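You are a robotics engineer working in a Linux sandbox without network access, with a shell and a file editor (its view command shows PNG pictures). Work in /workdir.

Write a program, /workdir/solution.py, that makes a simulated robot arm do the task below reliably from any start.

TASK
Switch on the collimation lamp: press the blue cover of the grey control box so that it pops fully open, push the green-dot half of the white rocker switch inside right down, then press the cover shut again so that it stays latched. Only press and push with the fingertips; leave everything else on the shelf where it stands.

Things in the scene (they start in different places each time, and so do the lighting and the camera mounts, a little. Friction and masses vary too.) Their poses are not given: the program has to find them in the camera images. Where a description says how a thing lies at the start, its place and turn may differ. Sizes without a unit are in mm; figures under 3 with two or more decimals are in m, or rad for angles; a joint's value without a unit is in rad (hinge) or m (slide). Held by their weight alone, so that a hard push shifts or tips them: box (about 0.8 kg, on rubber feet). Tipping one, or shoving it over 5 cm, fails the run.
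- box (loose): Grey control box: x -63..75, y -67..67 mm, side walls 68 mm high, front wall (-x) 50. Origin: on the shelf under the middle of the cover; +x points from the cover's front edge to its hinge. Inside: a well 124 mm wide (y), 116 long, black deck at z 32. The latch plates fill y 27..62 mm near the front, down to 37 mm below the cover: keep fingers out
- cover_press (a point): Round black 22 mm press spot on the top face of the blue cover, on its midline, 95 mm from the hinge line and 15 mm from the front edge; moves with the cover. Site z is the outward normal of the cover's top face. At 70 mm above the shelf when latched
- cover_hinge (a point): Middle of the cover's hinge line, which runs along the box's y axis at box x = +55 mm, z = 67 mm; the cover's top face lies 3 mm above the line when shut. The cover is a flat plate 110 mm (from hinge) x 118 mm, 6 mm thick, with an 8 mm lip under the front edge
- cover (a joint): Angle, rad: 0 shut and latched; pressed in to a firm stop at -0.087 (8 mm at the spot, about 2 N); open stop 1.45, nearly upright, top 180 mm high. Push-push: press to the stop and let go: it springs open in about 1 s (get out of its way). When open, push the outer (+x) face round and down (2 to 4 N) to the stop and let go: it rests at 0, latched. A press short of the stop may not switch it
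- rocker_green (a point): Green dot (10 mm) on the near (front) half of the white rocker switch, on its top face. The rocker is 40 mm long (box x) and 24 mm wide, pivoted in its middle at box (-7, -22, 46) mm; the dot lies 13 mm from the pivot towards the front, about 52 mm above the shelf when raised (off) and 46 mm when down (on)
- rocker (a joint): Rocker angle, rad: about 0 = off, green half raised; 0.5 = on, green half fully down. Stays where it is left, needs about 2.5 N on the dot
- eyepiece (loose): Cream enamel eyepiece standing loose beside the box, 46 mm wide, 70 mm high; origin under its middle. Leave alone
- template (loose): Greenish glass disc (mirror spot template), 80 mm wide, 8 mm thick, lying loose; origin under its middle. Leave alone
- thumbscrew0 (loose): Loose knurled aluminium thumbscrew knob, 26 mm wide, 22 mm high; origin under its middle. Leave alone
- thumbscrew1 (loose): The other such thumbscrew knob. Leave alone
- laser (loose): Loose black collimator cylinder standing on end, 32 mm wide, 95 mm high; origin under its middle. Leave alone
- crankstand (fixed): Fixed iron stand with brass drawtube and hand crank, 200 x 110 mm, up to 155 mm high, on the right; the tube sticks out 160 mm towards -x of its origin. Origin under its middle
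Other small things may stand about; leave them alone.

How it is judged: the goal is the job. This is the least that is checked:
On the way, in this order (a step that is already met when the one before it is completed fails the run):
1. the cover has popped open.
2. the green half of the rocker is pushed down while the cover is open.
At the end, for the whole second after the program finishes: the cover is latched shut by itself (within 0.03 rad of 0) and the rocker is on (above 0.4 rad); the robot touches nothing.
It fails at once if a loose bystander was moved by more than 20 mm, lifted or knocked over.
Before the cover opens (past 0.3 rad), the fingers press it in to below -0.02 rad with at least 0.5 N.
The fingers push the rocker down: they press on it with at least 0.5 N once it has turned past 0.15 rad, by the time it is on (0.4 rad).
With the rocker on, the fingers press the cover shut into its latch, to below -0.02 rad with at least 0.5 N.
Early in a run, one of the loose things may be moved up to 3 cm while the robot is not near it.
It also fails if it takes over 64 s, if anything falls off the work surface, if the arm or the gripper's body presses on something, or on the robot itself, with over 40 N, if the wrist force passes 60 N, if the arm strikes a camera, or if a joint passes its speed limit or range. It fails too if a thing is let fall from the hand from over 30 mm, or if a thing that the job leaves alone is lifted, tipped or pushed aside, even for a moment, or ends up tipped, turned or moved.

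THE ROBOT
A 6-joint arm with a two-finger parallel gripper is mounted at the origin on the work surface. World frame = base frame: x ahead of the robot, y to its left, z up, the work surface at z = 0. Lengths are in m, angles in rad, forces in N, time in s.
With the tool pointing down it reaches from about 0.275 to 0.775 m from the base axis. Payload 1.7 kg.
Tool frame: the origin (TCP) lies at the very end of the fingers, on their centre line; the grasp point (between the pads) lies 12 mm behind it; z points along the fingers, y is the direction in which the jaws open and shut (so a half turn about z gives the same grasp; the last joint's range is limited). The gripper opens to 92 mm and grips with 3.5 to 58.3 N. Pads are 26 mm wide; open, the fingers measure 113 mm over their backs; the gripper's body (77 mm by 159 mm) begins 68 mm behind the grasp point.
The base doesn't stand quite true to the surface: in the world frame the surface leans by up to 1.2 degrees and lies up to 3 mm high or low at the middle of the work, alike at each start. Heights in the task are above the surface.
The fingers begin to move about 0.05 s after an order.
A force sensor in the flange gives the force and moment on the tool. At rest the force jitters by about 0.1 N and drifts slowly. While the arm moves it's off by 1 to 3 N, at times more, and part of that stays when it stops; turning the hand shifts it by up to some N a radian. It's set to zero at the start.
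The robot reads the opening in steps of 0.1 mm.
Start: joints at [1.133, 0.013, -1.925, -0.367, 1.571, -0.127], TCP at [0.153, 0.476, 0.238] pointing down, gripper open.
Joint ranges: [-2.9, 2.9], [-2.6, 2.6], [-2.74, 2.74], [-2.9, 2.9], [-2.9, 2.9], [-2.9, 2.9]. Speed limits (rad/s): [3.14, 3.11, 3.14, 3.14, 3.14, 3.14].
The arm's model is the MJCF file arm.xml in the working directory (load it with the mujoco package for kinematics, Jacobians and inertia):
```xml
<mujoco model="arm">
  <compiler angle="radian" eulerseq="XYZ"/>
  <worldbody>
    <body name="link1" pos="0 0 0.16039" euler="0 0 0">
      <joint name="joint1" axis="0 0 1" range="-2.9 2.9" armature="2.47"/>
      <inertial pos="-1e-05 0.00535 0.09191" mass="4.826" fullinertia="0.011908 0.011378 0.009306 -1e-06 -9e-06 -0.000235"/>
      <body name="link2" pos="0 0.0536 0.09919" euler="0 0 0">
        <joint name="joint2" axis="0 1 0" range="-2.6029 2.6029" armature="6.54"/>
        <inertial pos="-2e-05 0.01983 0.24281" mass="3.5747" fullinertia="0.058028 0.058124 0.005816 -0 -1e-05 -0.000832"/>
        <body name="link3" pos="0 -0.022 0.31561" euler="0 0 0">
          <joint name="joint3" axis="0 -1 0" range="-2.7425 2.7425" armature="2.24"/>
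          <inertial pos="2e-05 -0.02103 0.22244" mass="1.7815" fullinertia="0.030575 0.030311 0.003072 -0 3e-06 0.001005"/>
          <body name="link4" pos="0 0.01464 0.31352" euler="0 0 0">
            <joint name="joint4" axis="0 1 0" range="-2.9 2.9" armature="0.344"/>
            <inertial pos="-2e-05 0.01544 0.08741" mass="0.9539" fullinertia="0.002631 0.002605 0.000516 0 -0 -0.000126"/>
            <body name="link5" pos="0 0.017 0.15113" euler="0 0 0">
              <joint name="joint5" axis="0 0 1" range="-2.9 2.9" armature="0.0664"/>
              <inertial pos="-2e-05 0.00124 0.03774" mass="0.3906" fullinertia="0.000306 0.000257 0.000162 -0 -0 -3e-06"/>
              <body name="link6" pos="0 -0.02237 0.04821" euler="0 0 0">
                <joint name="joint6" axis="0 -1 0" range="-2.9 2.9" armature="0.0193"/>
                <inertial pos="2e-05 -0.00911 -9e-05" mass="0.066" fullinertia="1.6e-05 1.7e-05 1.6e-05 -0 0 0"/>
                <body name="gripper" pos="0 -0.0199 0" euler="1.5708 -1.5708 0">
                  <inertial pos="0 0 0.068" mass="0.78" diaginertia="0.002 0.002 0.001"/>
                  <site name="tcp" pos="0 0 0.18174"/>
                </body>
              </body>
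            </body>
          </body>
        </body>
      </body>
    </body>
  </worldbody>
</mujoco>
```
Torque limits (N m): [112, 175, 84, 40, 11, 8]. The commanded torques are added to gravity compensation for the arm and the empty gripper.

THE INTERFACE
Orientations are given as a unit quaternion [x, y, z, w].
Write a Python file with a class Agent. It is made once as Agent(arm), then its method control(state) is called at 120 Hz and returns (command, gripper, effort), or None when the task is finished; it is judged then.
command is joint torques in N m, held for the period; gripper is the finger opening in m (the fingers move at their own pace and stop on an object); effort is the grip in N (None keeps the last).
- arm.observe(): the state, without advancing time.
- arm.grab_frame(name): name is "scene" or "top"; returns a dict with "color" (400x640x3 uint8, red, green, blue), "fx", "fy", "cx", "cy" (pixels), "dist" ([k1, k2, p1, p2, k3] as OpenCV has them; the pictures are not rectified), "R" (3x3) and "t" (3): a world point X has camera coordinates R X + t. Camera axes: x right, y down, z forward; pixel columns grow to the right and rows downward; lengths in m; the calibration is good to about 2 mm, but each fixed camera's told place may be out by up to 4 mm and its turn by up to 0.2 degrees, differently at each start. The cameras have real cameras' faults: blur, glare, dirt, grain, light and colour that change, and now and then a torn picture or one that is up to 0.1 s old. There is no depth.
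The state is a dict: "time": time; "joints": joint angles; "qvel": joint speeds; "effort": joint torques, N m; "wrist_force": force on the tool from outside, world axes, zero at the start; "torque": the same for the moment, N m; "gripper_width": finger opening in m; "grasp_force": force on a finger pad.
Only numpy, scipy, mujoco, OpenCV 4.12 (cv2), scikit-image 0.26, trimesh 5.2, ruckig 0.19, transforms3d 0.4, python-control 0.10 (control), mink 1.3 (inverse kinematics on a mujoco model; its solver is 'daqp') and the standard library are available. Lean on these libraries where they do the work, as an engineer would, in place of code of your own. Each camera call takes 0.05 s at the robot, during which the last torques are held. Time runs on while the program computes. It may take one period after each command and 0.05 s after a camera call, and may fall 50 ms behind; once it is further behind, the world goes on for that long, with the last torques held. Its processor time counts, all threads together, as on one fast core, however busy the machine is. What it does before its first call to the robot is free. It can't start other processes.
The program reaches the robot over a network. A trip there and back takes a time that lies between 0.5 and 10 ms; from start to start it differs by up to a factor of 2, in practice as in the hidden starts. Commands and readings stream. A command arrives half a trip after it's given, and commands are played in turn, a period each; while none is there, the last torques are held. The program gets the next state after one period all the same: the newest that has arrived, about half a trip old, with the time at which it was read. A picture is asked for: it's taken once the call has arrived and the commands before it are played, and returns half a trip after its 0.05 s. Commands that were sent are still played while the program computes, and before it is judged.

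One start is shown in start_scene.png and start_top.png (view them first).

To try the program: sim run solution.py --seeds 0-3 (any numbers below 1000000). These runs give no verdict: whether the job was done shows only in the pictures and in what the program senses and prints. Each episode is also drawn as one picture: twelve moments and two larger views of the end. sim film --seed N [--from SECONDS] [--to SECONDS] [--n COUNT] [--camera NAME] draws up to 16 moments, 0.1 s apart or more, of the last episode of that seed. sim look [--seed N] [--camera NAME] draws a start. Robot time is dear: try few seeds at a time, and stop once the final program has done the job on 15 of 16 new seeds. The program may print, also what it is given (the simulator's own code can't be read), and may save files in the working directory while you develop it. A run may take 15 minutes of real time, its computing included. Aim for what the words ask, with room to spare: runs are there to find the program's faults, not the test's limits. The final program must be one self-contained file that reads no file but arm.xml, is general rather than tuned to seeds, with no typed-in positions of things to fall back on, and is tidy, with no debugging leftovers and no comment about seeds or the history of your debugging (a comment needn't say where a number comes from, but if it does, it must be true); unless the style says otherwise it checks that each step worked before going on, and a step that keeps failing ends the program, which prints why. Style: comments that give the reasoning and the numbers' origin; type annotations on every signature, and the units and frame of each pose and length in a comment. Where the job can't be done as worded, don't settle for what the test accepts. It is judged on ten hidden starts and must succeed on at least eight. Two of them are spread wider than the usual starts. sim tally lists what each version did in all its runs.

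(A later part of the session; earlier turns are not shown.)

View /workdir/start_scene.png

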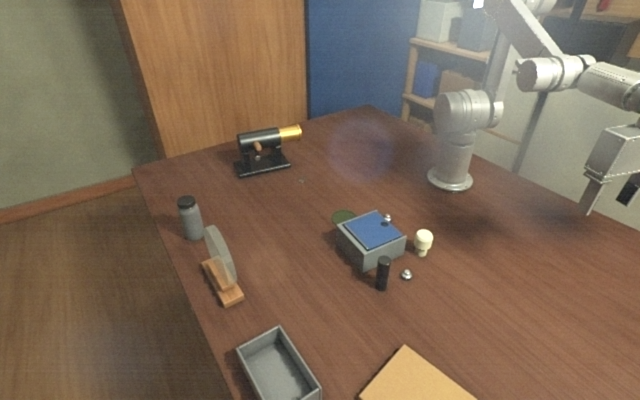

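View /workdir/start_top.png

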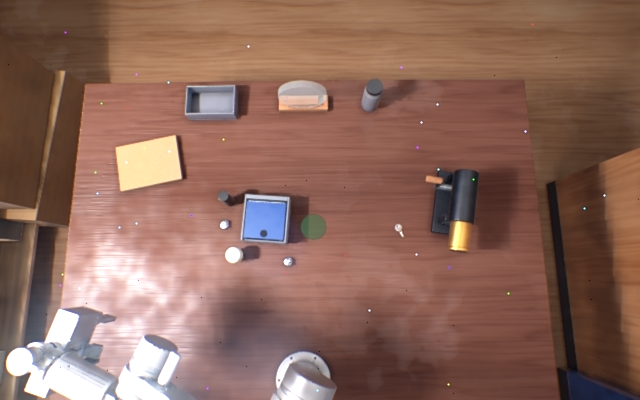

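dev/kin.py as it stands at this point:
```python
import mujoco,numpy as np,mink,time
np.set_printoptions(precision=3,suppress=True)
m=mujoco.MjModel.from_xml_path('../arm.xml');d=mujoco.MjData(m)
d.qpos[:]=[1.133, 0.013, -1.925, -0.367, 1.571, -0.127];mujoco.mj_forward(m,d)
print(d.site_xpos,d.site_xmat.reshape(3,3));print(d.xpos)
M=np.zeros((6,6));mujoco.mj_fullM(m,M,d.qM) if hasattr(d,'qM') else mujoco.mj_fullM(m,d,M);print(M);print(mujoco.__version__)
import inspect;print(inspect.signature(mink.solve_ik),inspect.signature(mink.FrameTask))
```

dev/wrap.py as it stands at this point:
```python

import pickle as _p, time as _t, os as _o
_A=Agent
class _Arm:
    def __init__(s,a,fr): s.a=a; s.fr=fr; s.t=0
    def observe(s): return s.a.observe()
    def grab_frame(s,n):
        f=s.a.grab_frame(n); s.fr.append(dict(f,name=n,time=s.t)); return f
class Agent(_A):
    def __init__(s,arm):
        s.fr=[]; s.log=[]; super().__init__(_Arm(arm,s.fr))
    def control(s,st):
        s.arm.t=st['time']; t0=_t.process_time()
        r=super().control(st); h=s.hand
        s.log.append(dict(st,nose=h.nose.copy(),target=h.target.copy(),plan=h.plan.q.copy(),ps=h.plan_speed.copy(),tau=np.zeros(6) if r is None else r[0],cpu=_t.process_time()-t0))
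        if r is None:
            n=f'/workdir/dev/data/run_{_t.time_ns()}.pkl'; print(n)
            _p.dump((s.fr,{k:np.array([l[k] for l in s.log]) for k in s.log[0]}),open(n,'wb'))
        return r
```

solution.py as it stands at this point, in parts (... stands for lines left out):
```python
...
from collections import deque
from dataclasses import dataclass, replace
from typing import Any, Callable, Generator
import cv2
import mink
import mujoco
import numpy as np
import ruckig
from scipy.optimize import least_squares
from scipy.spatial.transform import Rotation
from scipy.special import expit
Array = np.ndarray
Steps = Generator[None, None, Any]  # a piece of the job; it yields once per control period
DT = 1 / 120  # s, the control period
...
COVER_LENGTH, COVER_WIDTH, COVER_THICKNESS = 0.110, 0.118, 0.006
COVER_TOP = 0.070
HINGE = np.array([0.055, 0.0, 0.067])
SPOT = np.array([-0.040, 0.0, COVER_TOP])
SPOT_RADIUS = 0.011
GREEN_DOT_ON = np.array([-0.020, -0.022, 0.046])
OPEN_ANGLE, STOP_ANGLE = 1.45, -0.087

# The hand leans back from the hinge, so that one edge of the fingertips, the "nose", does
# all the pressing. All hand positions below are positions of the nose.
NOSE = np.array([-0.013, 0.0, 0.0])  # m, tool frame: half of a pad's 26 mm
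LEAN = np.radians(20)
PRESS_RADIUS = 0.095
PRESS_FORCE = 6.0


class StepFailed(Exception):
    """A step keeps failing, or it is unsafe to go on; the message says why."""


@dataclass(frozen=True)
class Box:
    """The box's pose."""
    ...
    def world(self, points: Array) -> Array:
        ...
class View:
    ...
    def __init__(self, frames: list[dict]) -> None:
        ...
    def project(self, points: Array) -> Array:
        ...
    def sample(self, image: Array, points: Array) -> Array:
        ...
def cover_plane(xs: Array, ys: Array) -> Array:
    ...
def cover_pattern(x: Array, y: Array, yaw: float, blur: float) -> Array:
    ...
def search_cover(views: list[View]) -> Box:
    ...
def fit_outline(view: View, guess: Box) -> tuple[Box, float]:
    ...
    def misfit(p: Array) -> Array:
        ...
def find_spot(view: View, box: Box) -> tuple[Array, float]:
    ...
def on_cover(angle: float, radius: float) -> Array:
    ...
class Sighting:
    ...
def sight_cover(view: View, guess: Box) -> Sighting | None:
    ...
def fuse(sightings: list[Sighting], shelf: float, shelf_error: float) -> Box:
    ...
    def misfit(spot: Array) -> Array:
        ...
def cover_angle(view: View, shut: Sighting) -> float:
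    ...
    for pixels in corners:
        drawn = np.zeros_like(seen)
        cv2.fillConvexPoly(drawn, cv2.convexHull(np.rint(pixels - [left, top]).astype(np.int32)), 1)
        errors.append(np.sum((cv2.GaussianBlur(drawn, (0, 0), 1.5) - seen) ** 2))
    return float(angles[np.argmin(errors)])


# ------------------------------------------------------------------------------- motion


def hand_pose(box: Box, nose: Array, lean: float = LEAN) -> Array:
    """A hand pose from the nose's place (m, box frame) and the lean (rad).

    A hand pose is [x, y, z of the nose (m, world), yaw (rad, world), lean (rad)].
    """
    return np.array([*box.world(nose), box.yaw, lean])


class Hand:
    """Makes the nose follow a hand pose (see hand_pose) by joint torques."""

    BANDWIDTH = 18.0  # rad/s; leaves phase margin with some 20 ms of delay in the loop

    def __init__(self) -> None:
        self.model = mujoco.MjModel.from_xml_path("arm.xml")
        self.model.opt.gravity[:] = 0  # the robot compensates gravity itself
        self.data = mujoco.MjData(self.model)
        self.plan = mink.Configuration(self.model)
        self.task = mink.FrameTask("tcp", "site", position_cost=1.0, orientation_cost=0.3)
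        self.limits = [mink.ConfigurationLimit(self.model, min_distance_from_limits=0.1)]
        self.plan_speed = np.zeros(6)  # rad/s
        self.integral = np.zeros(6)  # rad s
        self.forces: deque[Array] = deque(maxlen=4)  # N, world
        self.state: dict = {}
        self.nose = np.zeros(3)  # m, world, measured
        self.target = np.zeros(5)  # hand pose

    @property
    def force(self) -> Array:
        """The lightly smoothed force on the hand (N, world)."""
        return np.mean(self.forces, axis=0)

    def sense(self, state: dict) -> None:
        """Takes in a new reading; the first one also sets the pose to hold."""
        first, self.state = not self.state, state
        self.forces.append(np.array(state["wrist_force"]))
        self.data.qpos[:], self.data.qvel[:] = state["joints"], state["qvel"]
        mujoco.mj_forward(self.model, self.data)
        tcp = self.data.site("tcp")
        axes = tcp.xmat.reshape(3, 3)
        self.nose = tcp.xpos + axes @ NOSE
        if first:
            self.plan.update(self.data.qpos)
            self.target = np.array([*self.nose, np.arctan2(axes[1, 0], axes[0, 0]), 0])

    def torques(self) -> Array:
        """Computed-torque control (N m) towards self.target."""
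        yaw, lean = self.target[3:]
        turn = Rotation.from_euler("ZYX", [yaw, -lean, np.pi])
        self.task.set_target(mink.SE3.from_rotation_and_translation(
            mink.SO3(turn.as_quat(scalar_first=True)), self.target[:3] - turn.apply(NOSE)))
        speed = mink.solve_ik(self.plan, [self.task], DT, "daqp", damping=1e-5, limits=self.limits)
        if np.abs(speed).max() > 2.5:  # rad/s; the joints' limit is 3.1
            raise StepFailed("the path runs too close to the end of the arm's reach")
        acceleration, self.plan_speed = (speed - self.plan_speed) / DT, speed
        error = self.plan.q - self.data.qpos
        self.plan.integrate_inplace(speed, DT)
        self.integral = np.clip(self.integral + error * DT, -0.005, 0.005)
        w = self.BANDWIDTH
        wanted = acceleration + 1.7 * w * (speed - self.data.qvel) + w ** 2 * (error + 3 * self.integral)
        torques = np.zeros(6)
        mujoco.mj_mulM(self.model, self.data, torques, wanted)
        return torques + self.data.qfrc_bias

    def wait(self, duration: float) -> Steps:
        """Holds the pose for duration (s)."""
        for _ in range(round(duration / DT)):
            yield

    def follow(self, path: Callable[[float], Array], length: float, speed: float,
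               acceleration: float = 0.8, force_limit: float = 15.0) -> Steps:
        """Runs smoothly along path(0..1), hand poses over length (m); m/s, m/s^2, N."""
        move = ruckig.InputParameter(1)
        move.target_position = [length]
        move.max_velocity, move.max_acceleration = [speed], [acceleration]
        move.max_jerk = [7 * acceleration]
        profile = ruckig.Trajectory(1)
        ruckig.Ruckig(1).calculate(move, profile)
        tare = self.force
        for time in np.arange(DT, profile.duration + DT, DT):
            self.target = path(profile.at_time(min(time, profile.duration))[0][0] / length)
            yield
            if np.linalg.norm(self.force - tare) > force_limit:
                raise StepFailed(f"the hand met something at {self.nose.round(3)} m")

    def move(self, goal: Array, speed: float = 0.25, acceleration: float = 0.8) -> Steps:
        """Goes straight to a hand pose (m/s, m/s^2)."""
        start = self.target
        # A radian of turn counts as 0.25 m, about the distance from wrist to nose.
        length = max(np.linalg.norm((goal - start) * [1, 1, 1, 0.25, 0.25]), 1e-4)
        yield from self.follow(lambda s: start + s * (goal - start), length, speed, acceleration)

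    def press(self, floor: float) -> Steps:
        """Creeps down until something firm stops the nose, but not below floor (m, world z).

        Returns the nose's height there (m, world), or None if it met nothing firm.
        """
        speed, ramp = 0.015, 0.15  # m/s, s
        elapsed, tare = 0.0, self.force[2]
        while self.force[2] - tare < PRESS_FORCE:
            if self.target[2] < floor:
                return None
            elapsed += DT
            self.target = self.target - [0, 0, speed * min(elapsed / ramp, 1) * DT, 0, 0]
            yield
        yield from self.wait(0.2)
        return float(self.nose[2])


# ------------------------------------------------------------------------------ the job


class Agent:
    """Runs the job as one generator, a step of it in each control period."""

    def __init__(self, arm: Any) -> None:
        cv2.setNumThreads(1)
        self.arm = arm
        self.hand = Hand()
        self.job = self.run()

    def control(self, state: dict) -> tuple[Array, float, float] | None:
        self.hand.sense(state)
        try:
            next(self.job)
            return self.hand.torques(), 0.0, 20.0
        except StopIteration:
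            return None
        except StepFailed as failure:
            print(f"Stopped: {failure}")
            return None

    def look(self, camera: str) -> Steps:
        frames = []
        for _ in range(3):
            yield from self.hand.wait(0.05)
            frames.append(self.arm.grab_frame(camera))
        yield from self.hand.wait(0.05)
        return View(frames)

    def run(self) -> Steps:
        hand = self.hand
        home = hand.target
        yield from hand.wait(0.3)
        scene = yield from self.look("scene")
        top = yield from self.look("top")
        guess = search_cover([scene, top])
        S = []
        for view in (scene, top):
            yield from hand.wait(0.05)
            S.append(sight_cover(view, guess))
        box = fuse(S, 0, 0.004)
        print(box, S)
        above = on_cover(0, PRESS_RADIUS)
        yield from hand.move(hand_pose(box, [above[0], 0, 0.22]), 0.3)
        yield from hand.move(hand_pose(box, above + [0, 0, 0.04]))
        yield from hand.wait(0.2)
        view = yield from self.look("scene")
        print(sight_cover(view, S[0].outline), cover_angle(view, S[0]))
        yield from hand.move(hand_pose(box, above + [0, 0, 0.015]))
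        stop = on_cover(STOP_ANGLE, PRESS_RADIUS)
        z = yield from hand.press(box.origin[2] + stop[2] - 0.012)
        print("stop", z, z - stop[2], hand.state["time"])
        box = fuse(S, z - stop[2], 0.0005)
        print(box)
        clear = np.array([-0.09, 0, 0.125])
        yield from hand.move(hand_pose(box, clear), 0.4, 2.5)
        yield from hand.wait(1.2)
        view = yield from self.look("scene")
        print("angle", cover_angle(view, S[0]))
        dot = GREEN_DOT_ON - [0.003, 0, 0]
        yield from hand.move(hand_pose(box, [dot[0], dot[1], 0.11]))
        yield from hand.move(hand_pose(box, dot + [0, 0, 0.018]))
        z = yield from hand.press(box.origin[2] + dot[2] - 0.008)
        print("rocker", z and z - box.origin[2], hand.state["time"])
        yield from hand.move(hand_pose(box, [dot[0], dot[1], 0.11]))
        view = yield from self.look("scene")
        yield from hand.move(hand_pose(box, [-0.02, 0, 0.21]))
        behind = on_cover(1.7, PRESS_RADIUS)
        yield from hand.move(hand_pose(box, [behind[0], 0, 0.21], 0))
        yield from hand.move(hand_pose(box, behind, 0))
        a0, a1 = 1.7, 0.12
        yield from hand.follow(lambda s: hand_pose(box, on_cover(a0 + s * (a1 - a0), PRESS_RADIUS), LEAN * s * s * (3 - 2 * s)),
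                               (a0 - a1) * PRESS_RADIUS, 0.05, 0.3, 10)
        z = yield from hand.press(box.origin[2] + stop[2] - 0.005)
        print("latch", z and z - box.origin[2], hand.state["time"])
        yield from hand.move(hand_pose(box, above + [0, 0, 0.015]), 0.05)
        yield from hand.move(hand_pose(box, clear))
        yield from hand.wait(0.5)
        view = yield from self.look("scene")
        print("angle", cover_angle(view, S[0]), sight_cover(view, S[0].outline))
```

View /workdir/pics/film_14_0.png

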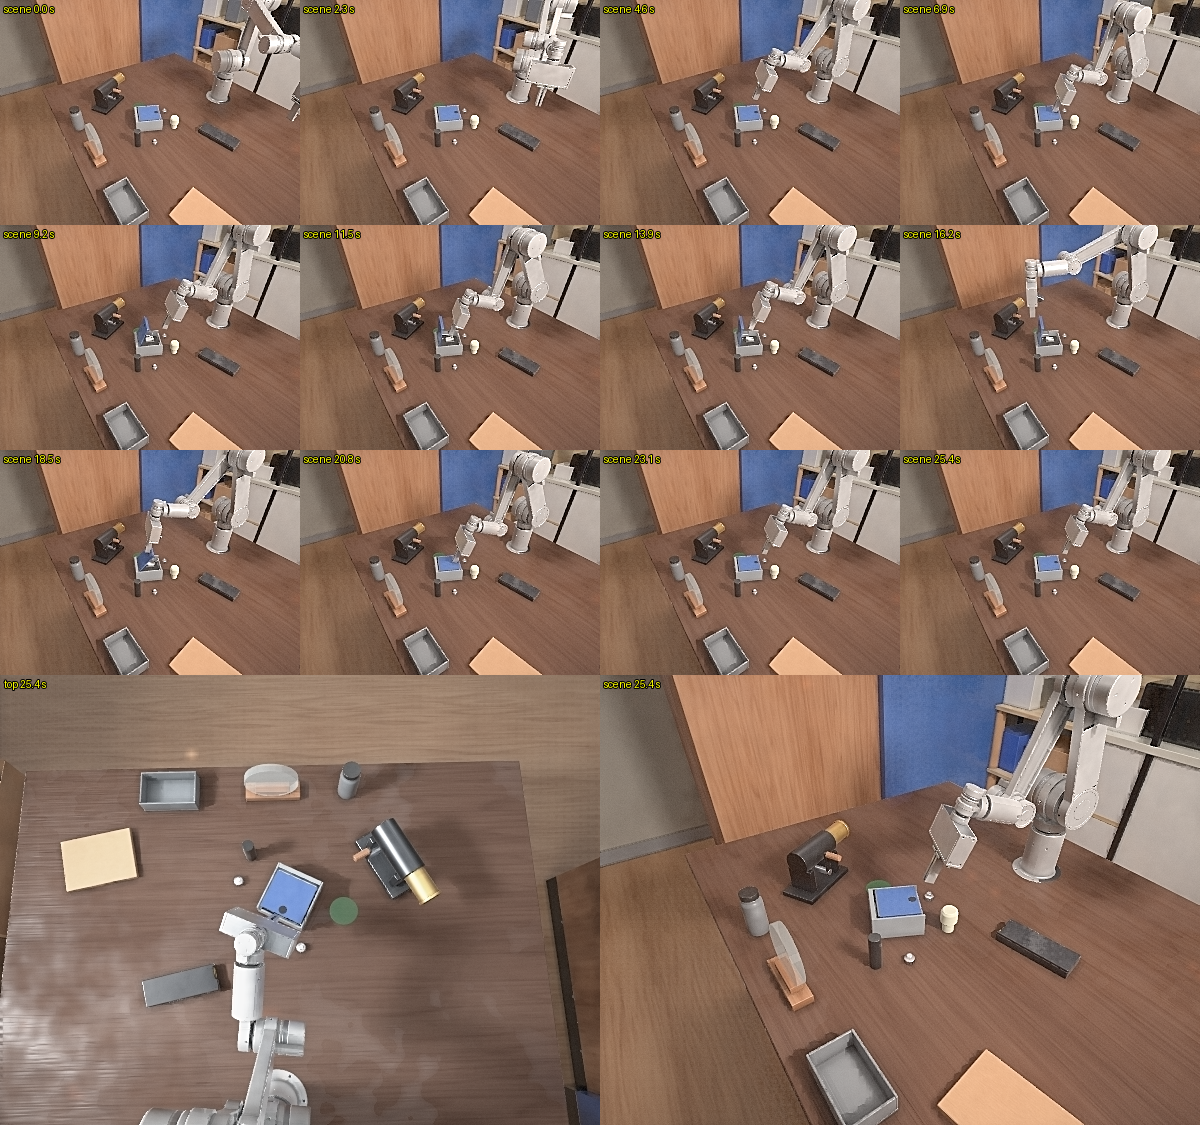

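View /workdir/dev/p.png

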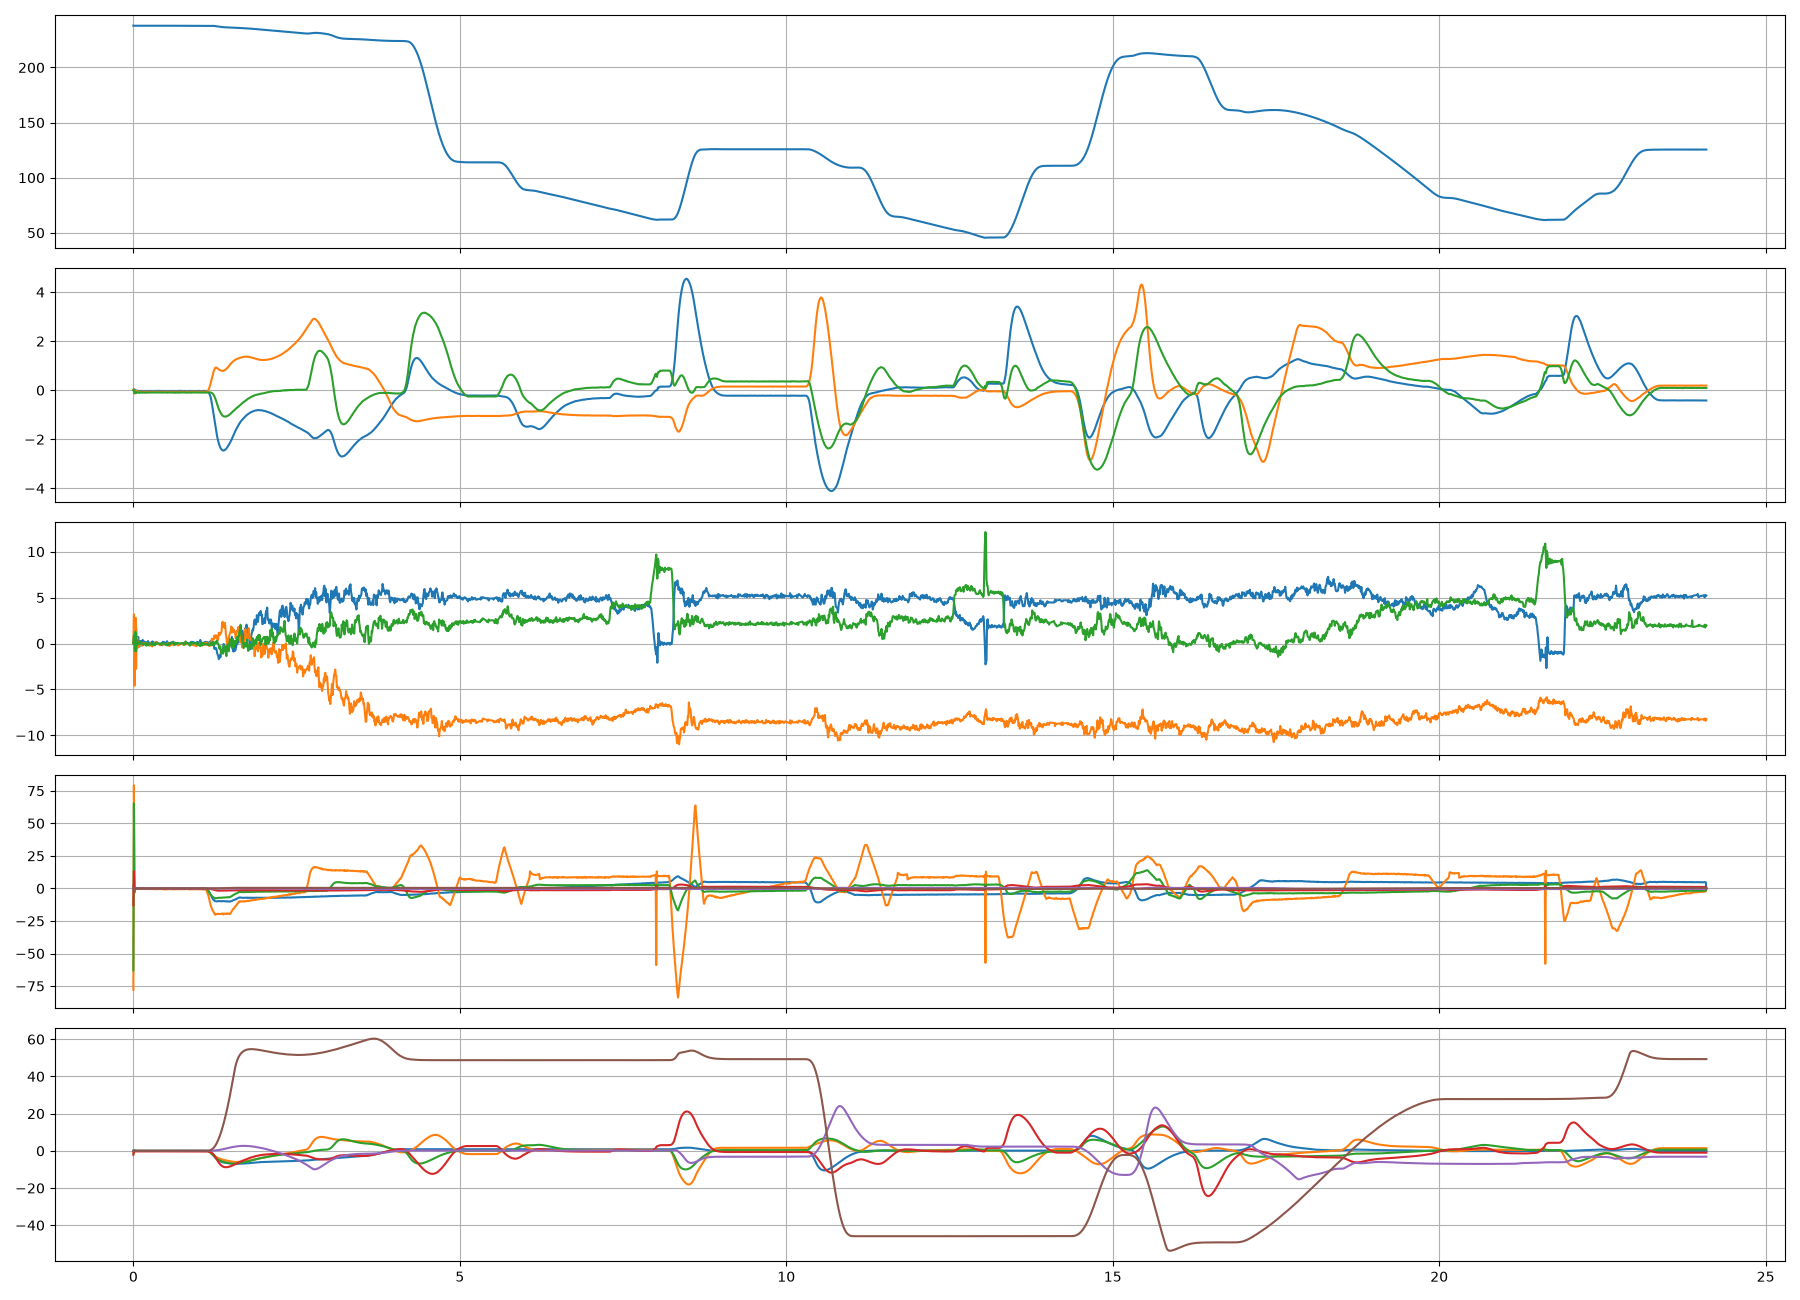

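```bash
cd /workdir; cat > dev/crops.py <<'E'
import pickle,glob,sys,numpy as np,cv2
sys.path.insert(0,'/workdir'); import solution as S
ps=sorted(glob.glob('/workdir/dev/data/run*'))[-int(sys.argv[1]):]
z=int(sys.argv[2]); rows=[]
for p in ps:
    fr,L=pickle.load(open(p,'rb')); T=[]
    c=L['nose'][np.argmin(L['nose'][:,2])]+[0.01,0,0.04]
    for i in range(6,len(fr),3):
        v=S.View(fr[i:i+3]);u=v.project(c[None])[0].astype(int)
        im=np.median([f['color'] for f in fr[i:i+3]],0).astype(np.uint8)
        T.append(cv2.resize(cv2.getRectSubPix(im,(90,100),tuple(map(float,u))),None,fx=z,fy=z,interpolation=cv2.INTER_CUBIC))
    rows.append(np.hstack(T))
w=max(r.shape[1] for r in rows)
cv2.imwrite('/workdir/dev/c.png',np.vstack([np.pad(r,((0,0),(0,w-r.shape[1]),(0,0))) for r in rows])[...,::-1])
E
python dev/crops.py 1 5; sim film --seed 0 --from 7.8 --to 9.4 --n 16
cat > dev/fric.py <<'E'
import pickle,glob,numpy as np,mujoco
fr,L=pickle.load(open(sorted(glob.glob('/workdir/dev/data/run*'))[-1],'rb'))
m=mujoco.MjModel.from_xml_path('/workdir/arm.xml');m.opt.gravity[:]=0;d=mujoco.MjData(m)
from scipy.signal import savgol_filter as sg
a=sg(L['qvel'],9,2,deriv=1,delta=1/120,axis=0);R=[]
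for q,v,ac in zip(L['joints'],L['qvel'],a):
    d.qpos[:]=q;d.qvel[:]=v;d.qacc[:]=ac;mujoco.mj_inverse(m,d);R.append(d.qfrc_inverse.copy())
r=sg(np.roll(L['tau'],2,0),9,2,axis=0)-R
for j in range(6):
    k=abs(L['qvel'][:,j])>.02;v=L['qvel'][k,j]
    A=np.c_[np.sign(v),v,v*0+1];x=np.linalg.lstsq(A,r[k,j])[0];print(j,x.round(2),np.std(A@x-r[k,j]).round(2))
E
python dev/fric.py
```

View /workdir/dev/c.png

```text
picture: /workdir/pics/part_0_0.png
0 [5.04 3.12 0.01] 0.21
1 [ 7.34 11.3   0.35] 1.46
2 [ 2.47  2.77 -0.12] 0.45
3 [1.2  0.65 0.05] 0.17
4 [ 0.41  0.09 -0.01] 0.05
5 [ 0.42  0.23 -0.  ] 0.0
```

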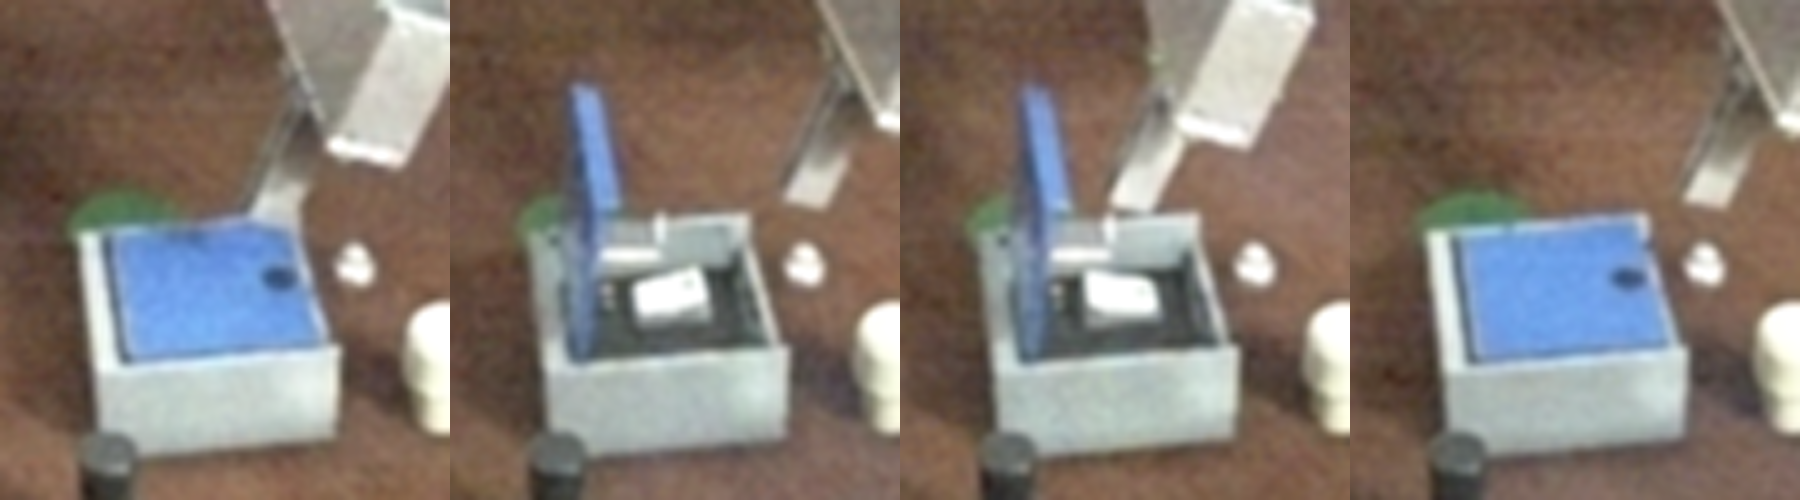

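View /workdir/pics/part_0_0.png

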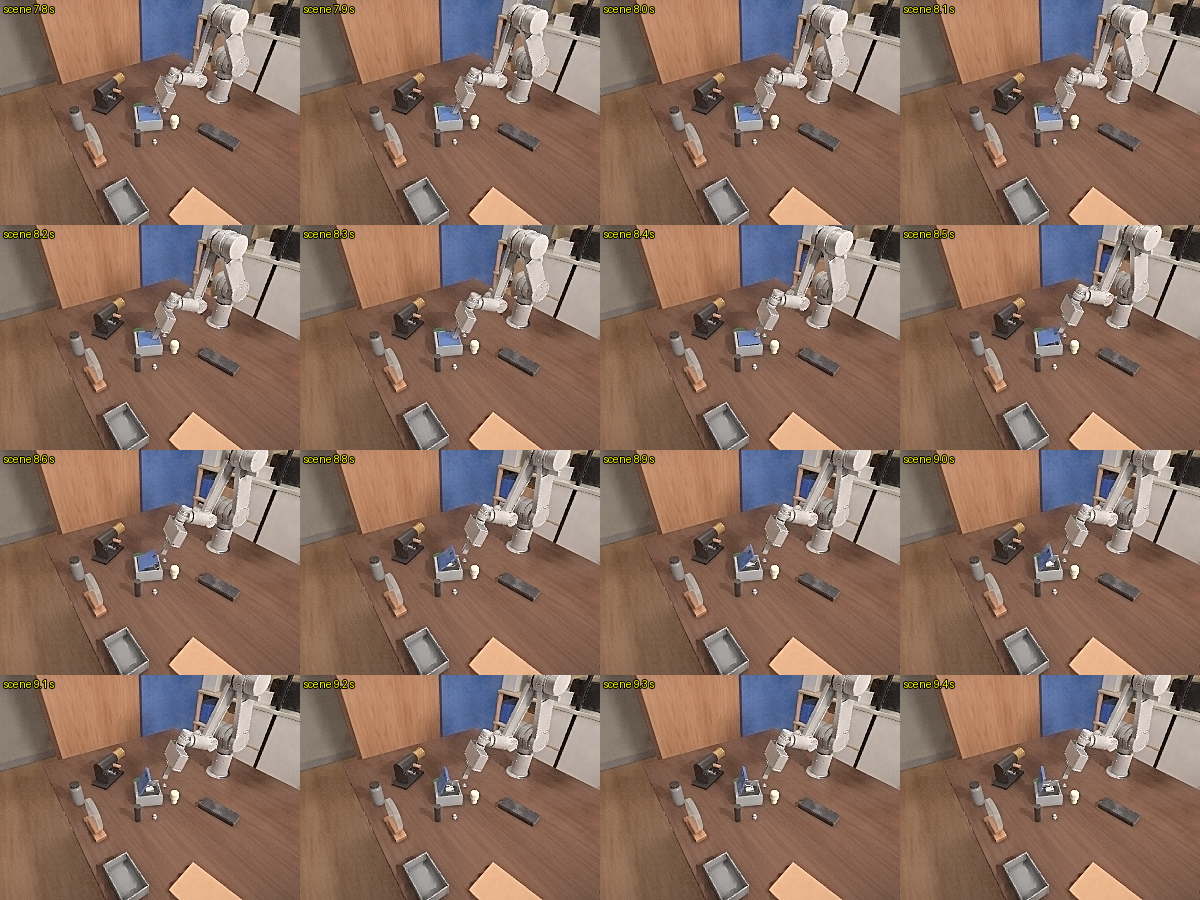

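```bash
cd /workdir; python - <<'E'
s=open('solution.py').read()
a=s.index('# The hand leans back'); b=s.index('class StepFailed')
s=s[:a]+'''# The hand leans back, away from the hinge, so that the fingertips press with one known
# edge, the "nose". All hand positions below are positions of the nose.
NOSE = np.array([-0.013, 0.0, 0.0])  # m, tool frame: half of a pad's 26 mm
COVER_LEAN = 0.14  # rad; more than the 0.087 the cover slopes at its stop
ROCKER_LEAN = 0.30  # rad; more than the 0.25 the rocker slopes when on (half its travel)
# m from the hinge: the spot's radius. Pushing this far out also needs little force, which
# keeps the box from tipping when the cover is upright.
PRESS_RADIUS = 0.095
# m, box frame: outside the cover's sweep (x > -0.056), and well above the 95 mm laser.
CLEAR = np.array([-0.090, 0.0, 0.140])
TRAVEL_HEIGHT = 0.210  # m, box frame: 30 mm above the open cover, the tallest thing near
OPEN_SEEN, SHUT_SEEN = 1.25, 0.2  # rad; cover_angle is good to about 0.15
ATTEMPTS = 3


'''+s[b:]
a=s.index('# ------------------------------------------------------------------------------- motion')
s=s[:a]+'''# ------------------------------------------------------------------------------- motion


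def hand_pose(box: Box, nose: Array, lean: float) -> Array:
    """A hand pose from the nose's place (m, box frame) and the lean (rad).

    A hand pose is [x, y, z of the nose (m, world), yaw (rad, world), lean (rad)].
    The gripper body's long side lies along the hinge, so it stays off the open cover.
    """
    return np.array([*box.world(nose), box.yaw, lean])


class Hand:
    """Makes the nose follow a hand pose (see hand_pose) by joint torques."""

    BANDWIDTH = 18.0  # rad/s; leaves phase margin with some 20 ms of delay in the loop
    # N m; about 70 % of the Coulomb friction fitted to a logged run, since friction varies.
    FRICTION = np.array([3.5, 5.0, 1.7, 0.85, 0.3, 0.3])
    ELBOW_RANGE = (-2.6, -0.4)  # rad; neither folded onto itself nor stretched straight
    BUMP_FORCE = 25.0  # N; above any press of ours, below the 40 N that is not allowed

    def __init__(self) -> None:
        self.model = mujoco.MjModel.from_xml_path("arm.xml")
        self.model.opt.gravity[:] = 0  # the robot compensates gravity itself
        self.model.joint("joint3").range = self.ELBOW_RANGE
        self.data = mujoco.MjData(self.model)
        self.plan = mink.Configuration(self.model)
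        # Orientation is cheap, so at the ends of the reach the lean gives way, not the place.
        self.task = mink.FrameTask("tcp", "site", position_cost=1.0, orientation_cost=0.05)
        self.limits = [mink.ConfigurationLimit(self.model, gain=0.1),
                       mink.VelocityLimit(self.model, {f"joint{i + 1}": 2.2 for i in range(6)})]
        self.plan_speed = np.zeros(6)  # rad/s
        self.integral = np.zeros(6)  # rad s
        self.forces: deque[Array] = deque(maxlen=4)  # N, world
        self.nose = np.zeros(3)  # m, world, measured
        self.target = np.zeros(5)  # hand pose

    @property
    def force(self) -> Array:
        """The lightly smoothed force on the hand (N, world)."""
        return np.mean(self.forces, axis=0)

    def sense(self, state: dict) -> None:
        """Takes in a new reading; the first one also sets the pose to hold."""
        self.data.qpos[:], self.data.qvel[:] = state["joints"], state["qvel"]
        mujoco.mj_forward(self.model, self.data)
        tcp = self.data.site("tcp")
        axes = tcp.xmat.reshape(3, 3)
        self.nose = tcp.xpos + axes @ NOSE
        if not self.forces:
            self.target = np.array([*self.nose, np.arctan2(axes[1, 0], axes[0, 0]), 0])
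            self.plan.update(self.data.qpos)
            self.advance_plan()  # absorbs the small step to exactly upright without a jolt
        self.forces.append(np.array(state["wrist_force"]))

    def advance_plan(self) -> Array:
        """Moves the planned joints to self.target; returns the speeds (rad/s) that takes."""
        yaw, lean = self.target[3:]
        turn = Rotation.from_euler("ZYX", [yaw, -lean, np.pi])
        self.task.set_target(mink.SE3.from_rotation_and_translation(
            mink.SO3(turn.as_quat(scalar_first=True)), self.target[:3] - turn.apply(NOSE)))
        speed = mink.solve_ik(self.plan, [self.task], DT, "daqp", damping=1e-5, limits=self.limits)
        self.plan.integrate_inplace(speed, DT)
        return speed

    def torques(self) -> Array:
        """Computed-torque PID control (N m) towards self.target."""
        error = self.plan.q - self.data.qpos
        speed = self.advance_plan()
        acceleration, self.plan_speed = (speed - self.plan_speed) / DT, speed
        # The integral takes up the rest of the friction; it is capped against wind-up.
        self.integral = np.clip(self.integral + error * DT, -0.005, 0.005)
        wanted = (acceleration + 1.7 * self.BANDWIDTH * (speed - self.data.qvel)
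                  + self.BANDWIDTH ** 2 * (error + 3 * self.integral))
        torques = np.zeros(6)
        mujoco.mj_mulM(self.model, self.data, torques, wanted)
        return torques + self.data.qfrc_bias + self.FRICTION * np.tanh(speed / 0.01)

    def wait(self, duration: float) -> Steps:
        """Holds the pose for duration (s)."""
        for _ in range(round(duration / DT)):
            yield

    def follow(self, path: Callable[[float], Array], length: float, speed: float,
               acceleration: float) -> Steps:
        """Runs along the hand poses path(0..1), of this length (m); limits in m/s, m/s^2."""
        move = ruckig.InputParameter(1)
        move.target_position = [length]
        move.max_velocity, move.max_acceleration = [speed], [acceleration]
        move.max_jerk = [7 * acceleration]
        profile = ruckig.Trajectory(1)
        ruckig.Ruckig(1).calculate(move, profile)
        tare = self.force
        for time in np.arange(DT, profile.duration + DT, DT):
            self.target = path(profile.at_time(min(time, profile.duration))[0][0] / length)
            yield
            # Turning the hand shifts the reading by several N, so the zero trails it by 1 s.
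            tare = tare + (self.force - tare) * DT
            if np.linalg.norm(self.force - tare) > self.BUMP_FORCE:
                raise StepFailed(f"the hand bumped into something at {self.nose.round(3)} m")

    def move(self, goal: Array, speed: float = 0.25, acceleration: float = 0.8) -> Steps:
        """Goes straight to a hand pose; limits in m/s, m/s^2."""
        start = self.target
        # A radian of turn counts as 0.25 m, about the distance from wrist to nose.
        length = np.linalg.norm((goal - start) * [1, 1, 1, 0.25, 0.25])
        if length > 1e-4:
            yield from self.follow(lambda s: start + s * (goal - start), length, speed, acceleration)

    def press(self, force: float, floor: float) -> Steps:
        """Creeps down until the force has risen by `force` (N), at most to floor (m, world z).

        Returns the nose's height (m, world z) on the firm stop, or None if it met none.
        """
        creep, step = 0.012, 0.003  # m/s; m/s per period, to start and stop without a jolt
        yield from self.wait(0.15)
        tare, speed = self.force[2], 0.0
        firm = done = False
        while speed > 0 or not done:
            firm = firm or self.force[2] - tare > force
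            done = firm or self.target[2] < floor
            speed = float(np.clip(speed + (-step if done else step), 0, creep))
            self.target = self.target - [0, 0, speed * DT, 0, 0]
            yield
        yield from self.wait(0.2)
        return float(self.nose[2]) if firm else None


# ------------------------------------------------------------------------------ the job


class Agent:
    """Runs the job as one generator, a step of it in each control period."""

    def __init__(self, arm: Any) -> None:
        cv2.setNumThreads(1)
        self.arm = arm
        self.hand = Hand()
        self.job = self.run()

    def control(self, state: dict) -> tuple[Array, float, float] | None:
        """Joint torques (N m), finger opening (m) and grip (N), or None at the end."""
        self.hand.sense(state)
        try:
            next(self.job)
        except StopIteration:
            return None
        except StepFailed as failure:
            print(f"Stopped: {failure}.")
            return None
        return self.hand.torques(), 0.0, 20.0

    def run(self) -> Steps:
        """The whole job."""
        box, shut = yield from self.open_cover()
        yield from self.push_rocker(box)
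        yield from self.shut_cover(box, shut)
        print("Done: the rocker is down and the cover is latched.")

    def look(self, camera: str) -> Steps:
        """Returns a View. The arm must be at rest: a camera call freezes the torques."""
        yield from self.hand.wait(0.15)
        frames = []
        for _ in range(3):
            frames.append(self.arm.grab_frame(camera))
            yield from self.hand.wait(0.05)
        return View(frames)

    def survey(self) -> Steps:
        """Returns the cover's Sighting by the scene camera and by the top one, or None each."""
        scene = yield from self.look("scene")
        top = yield from self.look("top")
        guess = search_cover([scene, top])
        sightings = []
        for view in (scene, top):
            yield from self.hand.wait(0.05)  # lets the control loop catch up between fits
            sightings.append(sight_cover(view, guess))
        return sightings

    def reach_cover(self, lookout: Array) -> Steps:
        """Finds the box from the lookout (a hand pose) and hovers over its spot.

        Returns the Box and the Sightings, the scene camera's first. That camera makes all
        later checks, because the arm hides the box from the top one while it works.
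        """
        hand = self.hand
        for _ in range(ATTEMPTS + 1):
            yield from hand.move(np.array([*hand.target[:2], lookout[2], hand.target[3], 0]))
            yield from hand.move(lookout, speed=0.3)
            scene, top = yield from self.survey()
            if scene is None:
                continue
            sightings = [scene] if top is None else [scene, top]
            box = fuse(sightings, shelf=0.0, shelf_error=0.004)  # the shelf's lean and offset
            yield from hand.move(hand_pose(box, [SPOT[0], 0, TRAVEL_HEIGHT], 0), speed=0.3)
            yield from hand.move(hand_pose(box, SPOT + [0, 0, 0.04], COVER_LEAN))
            # The box may have been moved while the hand was still far from it.
            now = sight_cover((yield from self.look("scene")), scene.outline)
            if (now is not None and np.linalg.norm(now.spot - scene.spot) < 0.004
                    and abs(now.outline.yaw - scene.outline.yaw) < 0.08):
                return box, sightings
            print("The box is not where it was seen; looking again.")
        raise StepFailed("the cameras don't show the shut cover in a steady place")

    def settled_angle(self, shut: Sighting) -> Steps:
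        """Returns the released cover's angle (rad), giving it time to reach either end."""
        for _ in range(ATTEMPTS):
            yield from self.hand.wait(1.0)  # the cover takes about 1 s to spring open
            angle = cover_angle((yield from self.look("scene")), shut)
            if not SHUT_SEEN < angle < OPEN_SEEN:
                return angle
        raise StepFailed(f"the cover stays part open, at about {angle:.2f} rad")

    def open_cover(self) -> Steps:
        """Pops the cover. Returns the Box, its height now from touch, and the scene Sighting."""
        hand = self.hand
        lookout = hand.target  # the start pose hides the work from neither camera
        stop = on_cover(STOP_ANGLE, PRESS_RADIUS)[2]  # m, box frame
        for attempt in range(ATTEMPTS):
            box, sightings = yield from self.reach_cover(lookout)
            # The shelf's height is known to some 7 mm so far, hence the long creep.
            yield from hand.move(hand_pose(box, SPOT + [0, 0, 0.014], COVER_LEAN))
            # Three times the spring's 2 N means the stop; a retry presses harder.
            height = yield from hand.press(6.0 + 3 * attempt, box.origin[2] + stop - 0.014)
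            # Up and back faster than the cover rises, so that it swings free.
            yield from hand.move(hand_pose(box, CLEAR, 0), speed=0.4, acceleration=2.0)
            angle = yield from self.settled_angle(sightings[0])
            if angle >= OPEN_SEEN:
                if height is None:
                    raise StepFailed("the cover opened, but its stop wasn't felt, so no height is known")
                return fuse(sightings, shelf=height - stop, shelf_error=0.0005), sightings[0]
            print("The cover stayed shut.")
        raise StepFailed("the cover doesn't open when pressed")

    def push_rocker(self, box: Box) -> Steps:
        """Pushes the green half down, and checks by the height at which it stops."""
        hand = self.hand
        # The nose aims at the front of the 10 mm dot: an error towards the pivot costs
        # leverage, while past the rocker's end the fingertips' face still pushes it.
        for x_offset in (-0.003, -0.008, 0.001):  # m, box frame
            aim = GREEN_DOT_ON + [x_offset, 0, 0]
            above = hand_pose(box, [aim[0], aim[1], 0.11], ROCKER_LEAN)
            yield from hand.move(above)
            yield from hand.move(hand_pose(box, aim + [0, 0, 0.016], ROCKER_LEAN))
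            # Three times the 2.5 N it needs; the floor keeps the nose off the deck.
            height = yield from hand.press(7.5, box.origin[2] + aim[2] - 0.009)
            yield from hand.move(above)
            # A rocker that is still off is nowhere in its front half lower than 3 mm
            # above the pressed dot, and the deck is 14 mm below it.
            if height is not None and -0.006 < height - box.origin[2] - aim[2] < 0.0015:
                return
            print("The rocker wasn't felt at its 'on' height.")
        raise StepFailed("the rocker doesn't go down to its stop")

    def shut_cover(self, box: Box, shut: Sighting) -> Steps:
        """Pushes the cover round into its latch and sees that it stays there."""
        hand = self.hand
        stop = on_cover(STOP_ANGLE, PRESS_RADIUS)[2]  # m, box frame
        first, last = OPEN_ANGLE + 0.25, 0.08  # rad; 24 mm behind the cover, 8 mm short of shut

        def arc(s: float) -> Array:
            """The hand pose at share s of the swing; upright at first, to miss the top edge."""
            nose = on_cover(first + s * (last - first), PRESS_RADIUS)
            return hand_pose(box, nose, COVER_LEAN * s)

        for attempt in range(ATTEMPTS):
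            yield from hand.move(hand_pose(box, [SPOT[0], 0, TRAVEL_HEIGHT], 0))
            yield from hand.move(hand_pose(box, [on_cover(first, PRESS_RADIUS)[0], 0, TRAVEL_HEIGHT], 0))
            yield from hand.move(arc(0))
            # Slowly, since the hinge's damping adds to the sideways push on the box.
            yield from hand.follow(arc, (first - last) * PRESS_RADIUS, speed=0.05, acceleration=0.3)
            # The force is counted on top of the spring's, which already bears on the nose.
            yield from hand.press(5.0 + 3 * attempt, box.origin[2] + stop - 0.006)
            # One smooth release: a second dip would open the latch again.
            yield from hand.move(hand_pose(box, SPOT + [0, 0, 0.012], COVER_LEAN), speed=0.05)
            yield from hand.move(hand_pose(box, CLEAR, 0))
            if (yield from self.settled_angle(shut)) <= SHUT_SEEN:
                return
            print("The cover sprang open again.")
        raise StepFailed("the cover doesn't stay latched")
'''
open('solution.py','w').write(s)
E
cat > dev/kin.py <<'E'
import os,sys;os.chdir('/workdir');sys.path.insert(0,'.')
from solution import *
import itertools
def test(r,az,dy):
    A=Agent(None);h=A.hand;az=np.radians(az)
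    box=Box(np.array([r*np.cos(az),r*np.sin(az),0]),az+np.radians(dy))
    st=lambda:dict(joints=h.plan.q,qvel=np.zeros(6),wrist_force=np.zeros(3))
    h.sense(dict(joints=[1.133,0.013,-1.925,-0.367,1.571,-0.127],qvel=np.zeros(6),wrist_force=np.zeros(3)))
    def press(f,floor):
        g=h.target.copy();g[2]=floor+0.008;yield from h.move(g);return g[2]
    def sa(s):
        yield; return 0
    h.press=press;A.settled_angle=sa
    def job():
        yield from h.move(hand_pose(box,[SPOT[0],0,TRAVEL_HEIGHT],0),.3)
        yield from h.move(hand_pose(box,SPOT-[0,0,.008],COVER_LEAN))
        yield from h.move(hand_pose(box,CLEAR,0),.4,2.)
        yield from A.push_rocker(box);yield from A.shut_cover(box,None)
    Q=[];V=[];E=[];O=[]
    for _ in job():
        V.append(h.advance_plan());h.sense(st());Q.append(h.plan.q);E.append(np.linalg.norm(h.nose-h.target[:3]))
        R=Rotation.from_euler('ZYX',[h.target[3],-h.target[4],np.pi]).as_matrix();O.append(np.arccos(min(1,R[:,2]@h.data.site('tcp').xmat.reshape(3,3)[:,2])))
    Q=np.array(Q);V=np.array(V)
    print(r,round(np.degrees(az)),dy,'err %.1fmm tilt %.1f v %.2f a %.0f'%(max(E)*1e3,np.degrees(max(O)),abs(V).max(),abs(np.diff(V,axis=0)).max()*120),'q3',Q[:,2].min().round(2),Q[:,2].max().round(2),'qmax',abs(Q).max(0).round(1))
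for r,(az,dy) in itertools.product([.38,.42,.46,.65,.7,.73],[(0,0),(-25,-45),(35,45),(-25,45)]): test(r,az,dy)
E
python dev/kin.py
cat > dev/wrap.py <<'E'

import pickle as _p, time as _t
_A=Agent; _ca=cover_angle; _pr=Hand.press; _fu=fuse; _sc=sight_cover
def cover_angle(v,s):
    a=_ca(v,s); print('angle %.2f'%a); return a
def _press(s,f,floor):
    z=yield from _pr(s,f,floor); print('press',z and round(z*1e3,1),'floor %.1f'%(floor*1e3)); return z
Hand.press=_press
def fuse(*a,**k):
    b=_fu(*a,**k); print('box',(b.origin*1e3).round(1),round(np.degrees(b.yaw),1),len(a[0])); return b
class _Arm:
    def __init__(s,a,fr): s.a=a; s.fr=fr; s.t=0
    def observe(s): return s.a.observe()
    def grab_frame(s,n):
        f=s.a.grab_frame(n); s.fr.append(dict(f,name=n,time=s.t)); return f
class Agent(_A):
    def __init__(s,arm):
        s.fr=[]; s.log=[]; super().__init__(_Arm(arm,s.fr))
    def push_rocker(s,box):
        yield from super().push_rocker(box)
        yield from s.look('scene')
    def control(s,st):
        s.arm.t=st['time']; t0=_t.process_time()
        r=super().control(st); h=s.hand
        s.log.append(dict(st,nose=h.nose.copy(),target=h.target.copy(),plan=h.plan.q.copy(),ps=h.plan_speed.copy(),tau=np.zeros(6) if r is None else r[0],cpu=_t.process_time()-t0))
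        if r is None:
            n=f'/workdir/dev/data/run_{_t.time_ns()}.pkl'; print(n)
            _p.dump((s.fr,{k:np.array([l[k] for l in s.log]) for k in s.log[0]}),open(n,'wb'))
        return r
E
```

```text
0.38 0 0 err 4.7mm tilt 17.0 v 2.09 a 115 q3 -2.6 -1.93 qmax [1.1 0.6 2.6 1.2 1.6 0.3]
0.38 -25 -45 err 3.4mm tilt 14.7 v 1.93 a 164 q3 -2.6 -1.93 qmax [1.1 0.8 2.6 1.2 1.6 0.8]
0.38 35 45 err 1.5mm tilt 6.8 v 1.63 a 74 q3 -2.6 -1.93 qmax [1.1 0.4 2.6 1.3 1.8 1.2]
0.38 -25 45 err 1.5mm tilt 6.8 v 1.63 a 74 q3 -2.6 -1.93 qmax [1.1 0.9 2.6 1.3 1.8 1.2]
0.42 0 0 err 1.8mm tilt 6.4 v 2.20 a 167 q3 -2.6 -1.93 qmax [1.1 0.5 2.6 1.7 1.6 0.2]
0.42 -25 -45 err 1.1mm tilt 4.6 v 2.20 a 95 q3 -2.6 -1.93 qmax [1.1 0.7 2.6 1.6 1.6 0.8]
0.42 35 45 err 0.0mm tilt 0.0 v 1.99 a 12 q3 -2.57 -1.93 qmax [1.1 0.4 2.6 1.5 1.8 1.1]
0.42 -25 45 err 0.0mm tilt 0.0 v 1.99 a 12 q3 -2.57 -1.93 qmax [1.1 0.8 2.6 1.5 1.8 1.1]
0.46 0 0 err 0.1mm tilt 0.2 v 2.20 a 28 q3 -2.54 -1.84 qmax [1.1 0.6 2.5 1.8 1.6 0.2]
0.46 -25 -45 err 0.0mm tilt 0.0 v 1.91 a 12 q3 -2.52 -1.91 qmax [1.1 0.6 2.5 1.7 1.6 0.8]
0.46 35 45 err 0.0mm tilt 0.0 v 1.70 a 10 q3 -2.44 -1.91 qmax [1.1 0.5 2.4 1.5 1.8 1.1]
0.46 -25 45 err 0.0mm tilt 0.0 v 1.70 a 10 q3 -2.46 -1.91 qmax [1.1 0.7 2.5 1.5 1.8 1.1]
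0.65 0 0 err 0.0mm tilt 0.0 v 1.62 a 9 q3 -2.11 -0.95 qmax [1.1 0.8 2.1 1.4 1.6 0.2]
0.65 -25 -45 err 0.0mm tilt 0.0 v 1.41 a 7 q3 -2.29 -1.09 qmax [1.1 0.8 2.3 1.2 1.6 0.8]
0.65 35 45 err 0.0mm tilt 0.0 v 1.12 a 7 q3 -1.93 -1.09 qmax [1.1 0.8 1.9 1.1 1.8 1. ]
0.65 -25 45 err 0.0mm tilt 0.0 v 1.12 a 7 q3 -2.33 -1.09 qmax [1.1 0.8 2.3 1.1 1.8 1. ]
0.7 0 0 err 0.0mm tilt 0.0 v 1.66 a 8 q3 -2.08 -0.53 qmax [1.1 1.  2.1 1.2 1.6 0.2]
0.7 -25 -45 err 0.0mm tilt 0.0 v 1.37 a 7 q3 -2.26 -0.75 qmax [1.1 0.9 2.3 1.1 1.6 0.8]
0.7 35 45 err 0.0mm tilt 0.0 v 1.13 a 6 q3 -1.93 -0.75 qmax [1.1 0.9 1.9 1.  1.8 1. ]
0.7 -25 45 err 0.0mm tilt 0.0 v 1.13 a 6 q3 -2.3 -0.75 qmax [1.1 0.9 2.3 1.  1.8 1. ]
0.73 0 0 err 1.3mm tilt 4.0 v 2.20 a 82 q3 -2.06 -0.4 qmax [1.1 1.2 2.1 1.2 1.6 0.3]
0.73 -25 -45 err 0.0mm tilt 0.0 v 1.44 a 7 q3 -2.25 -0.43 qmax [1.1 1.1 2.2 1.1 1.6 0.8]
0.73 35 45 err 0.0mm tilt 0.0 v 1.44 a 7 q3 -1.93 -0.43 qmax [1.1 1.1 1.9 0.9 1.8 1. ]
0.73 -25 45 err 0.0mm tilt 0.0 v 1.44 a 7 q3 -2.29 -0.43 qmax [1.1 1.1 2.3 0.9 1.8 1. ]
```

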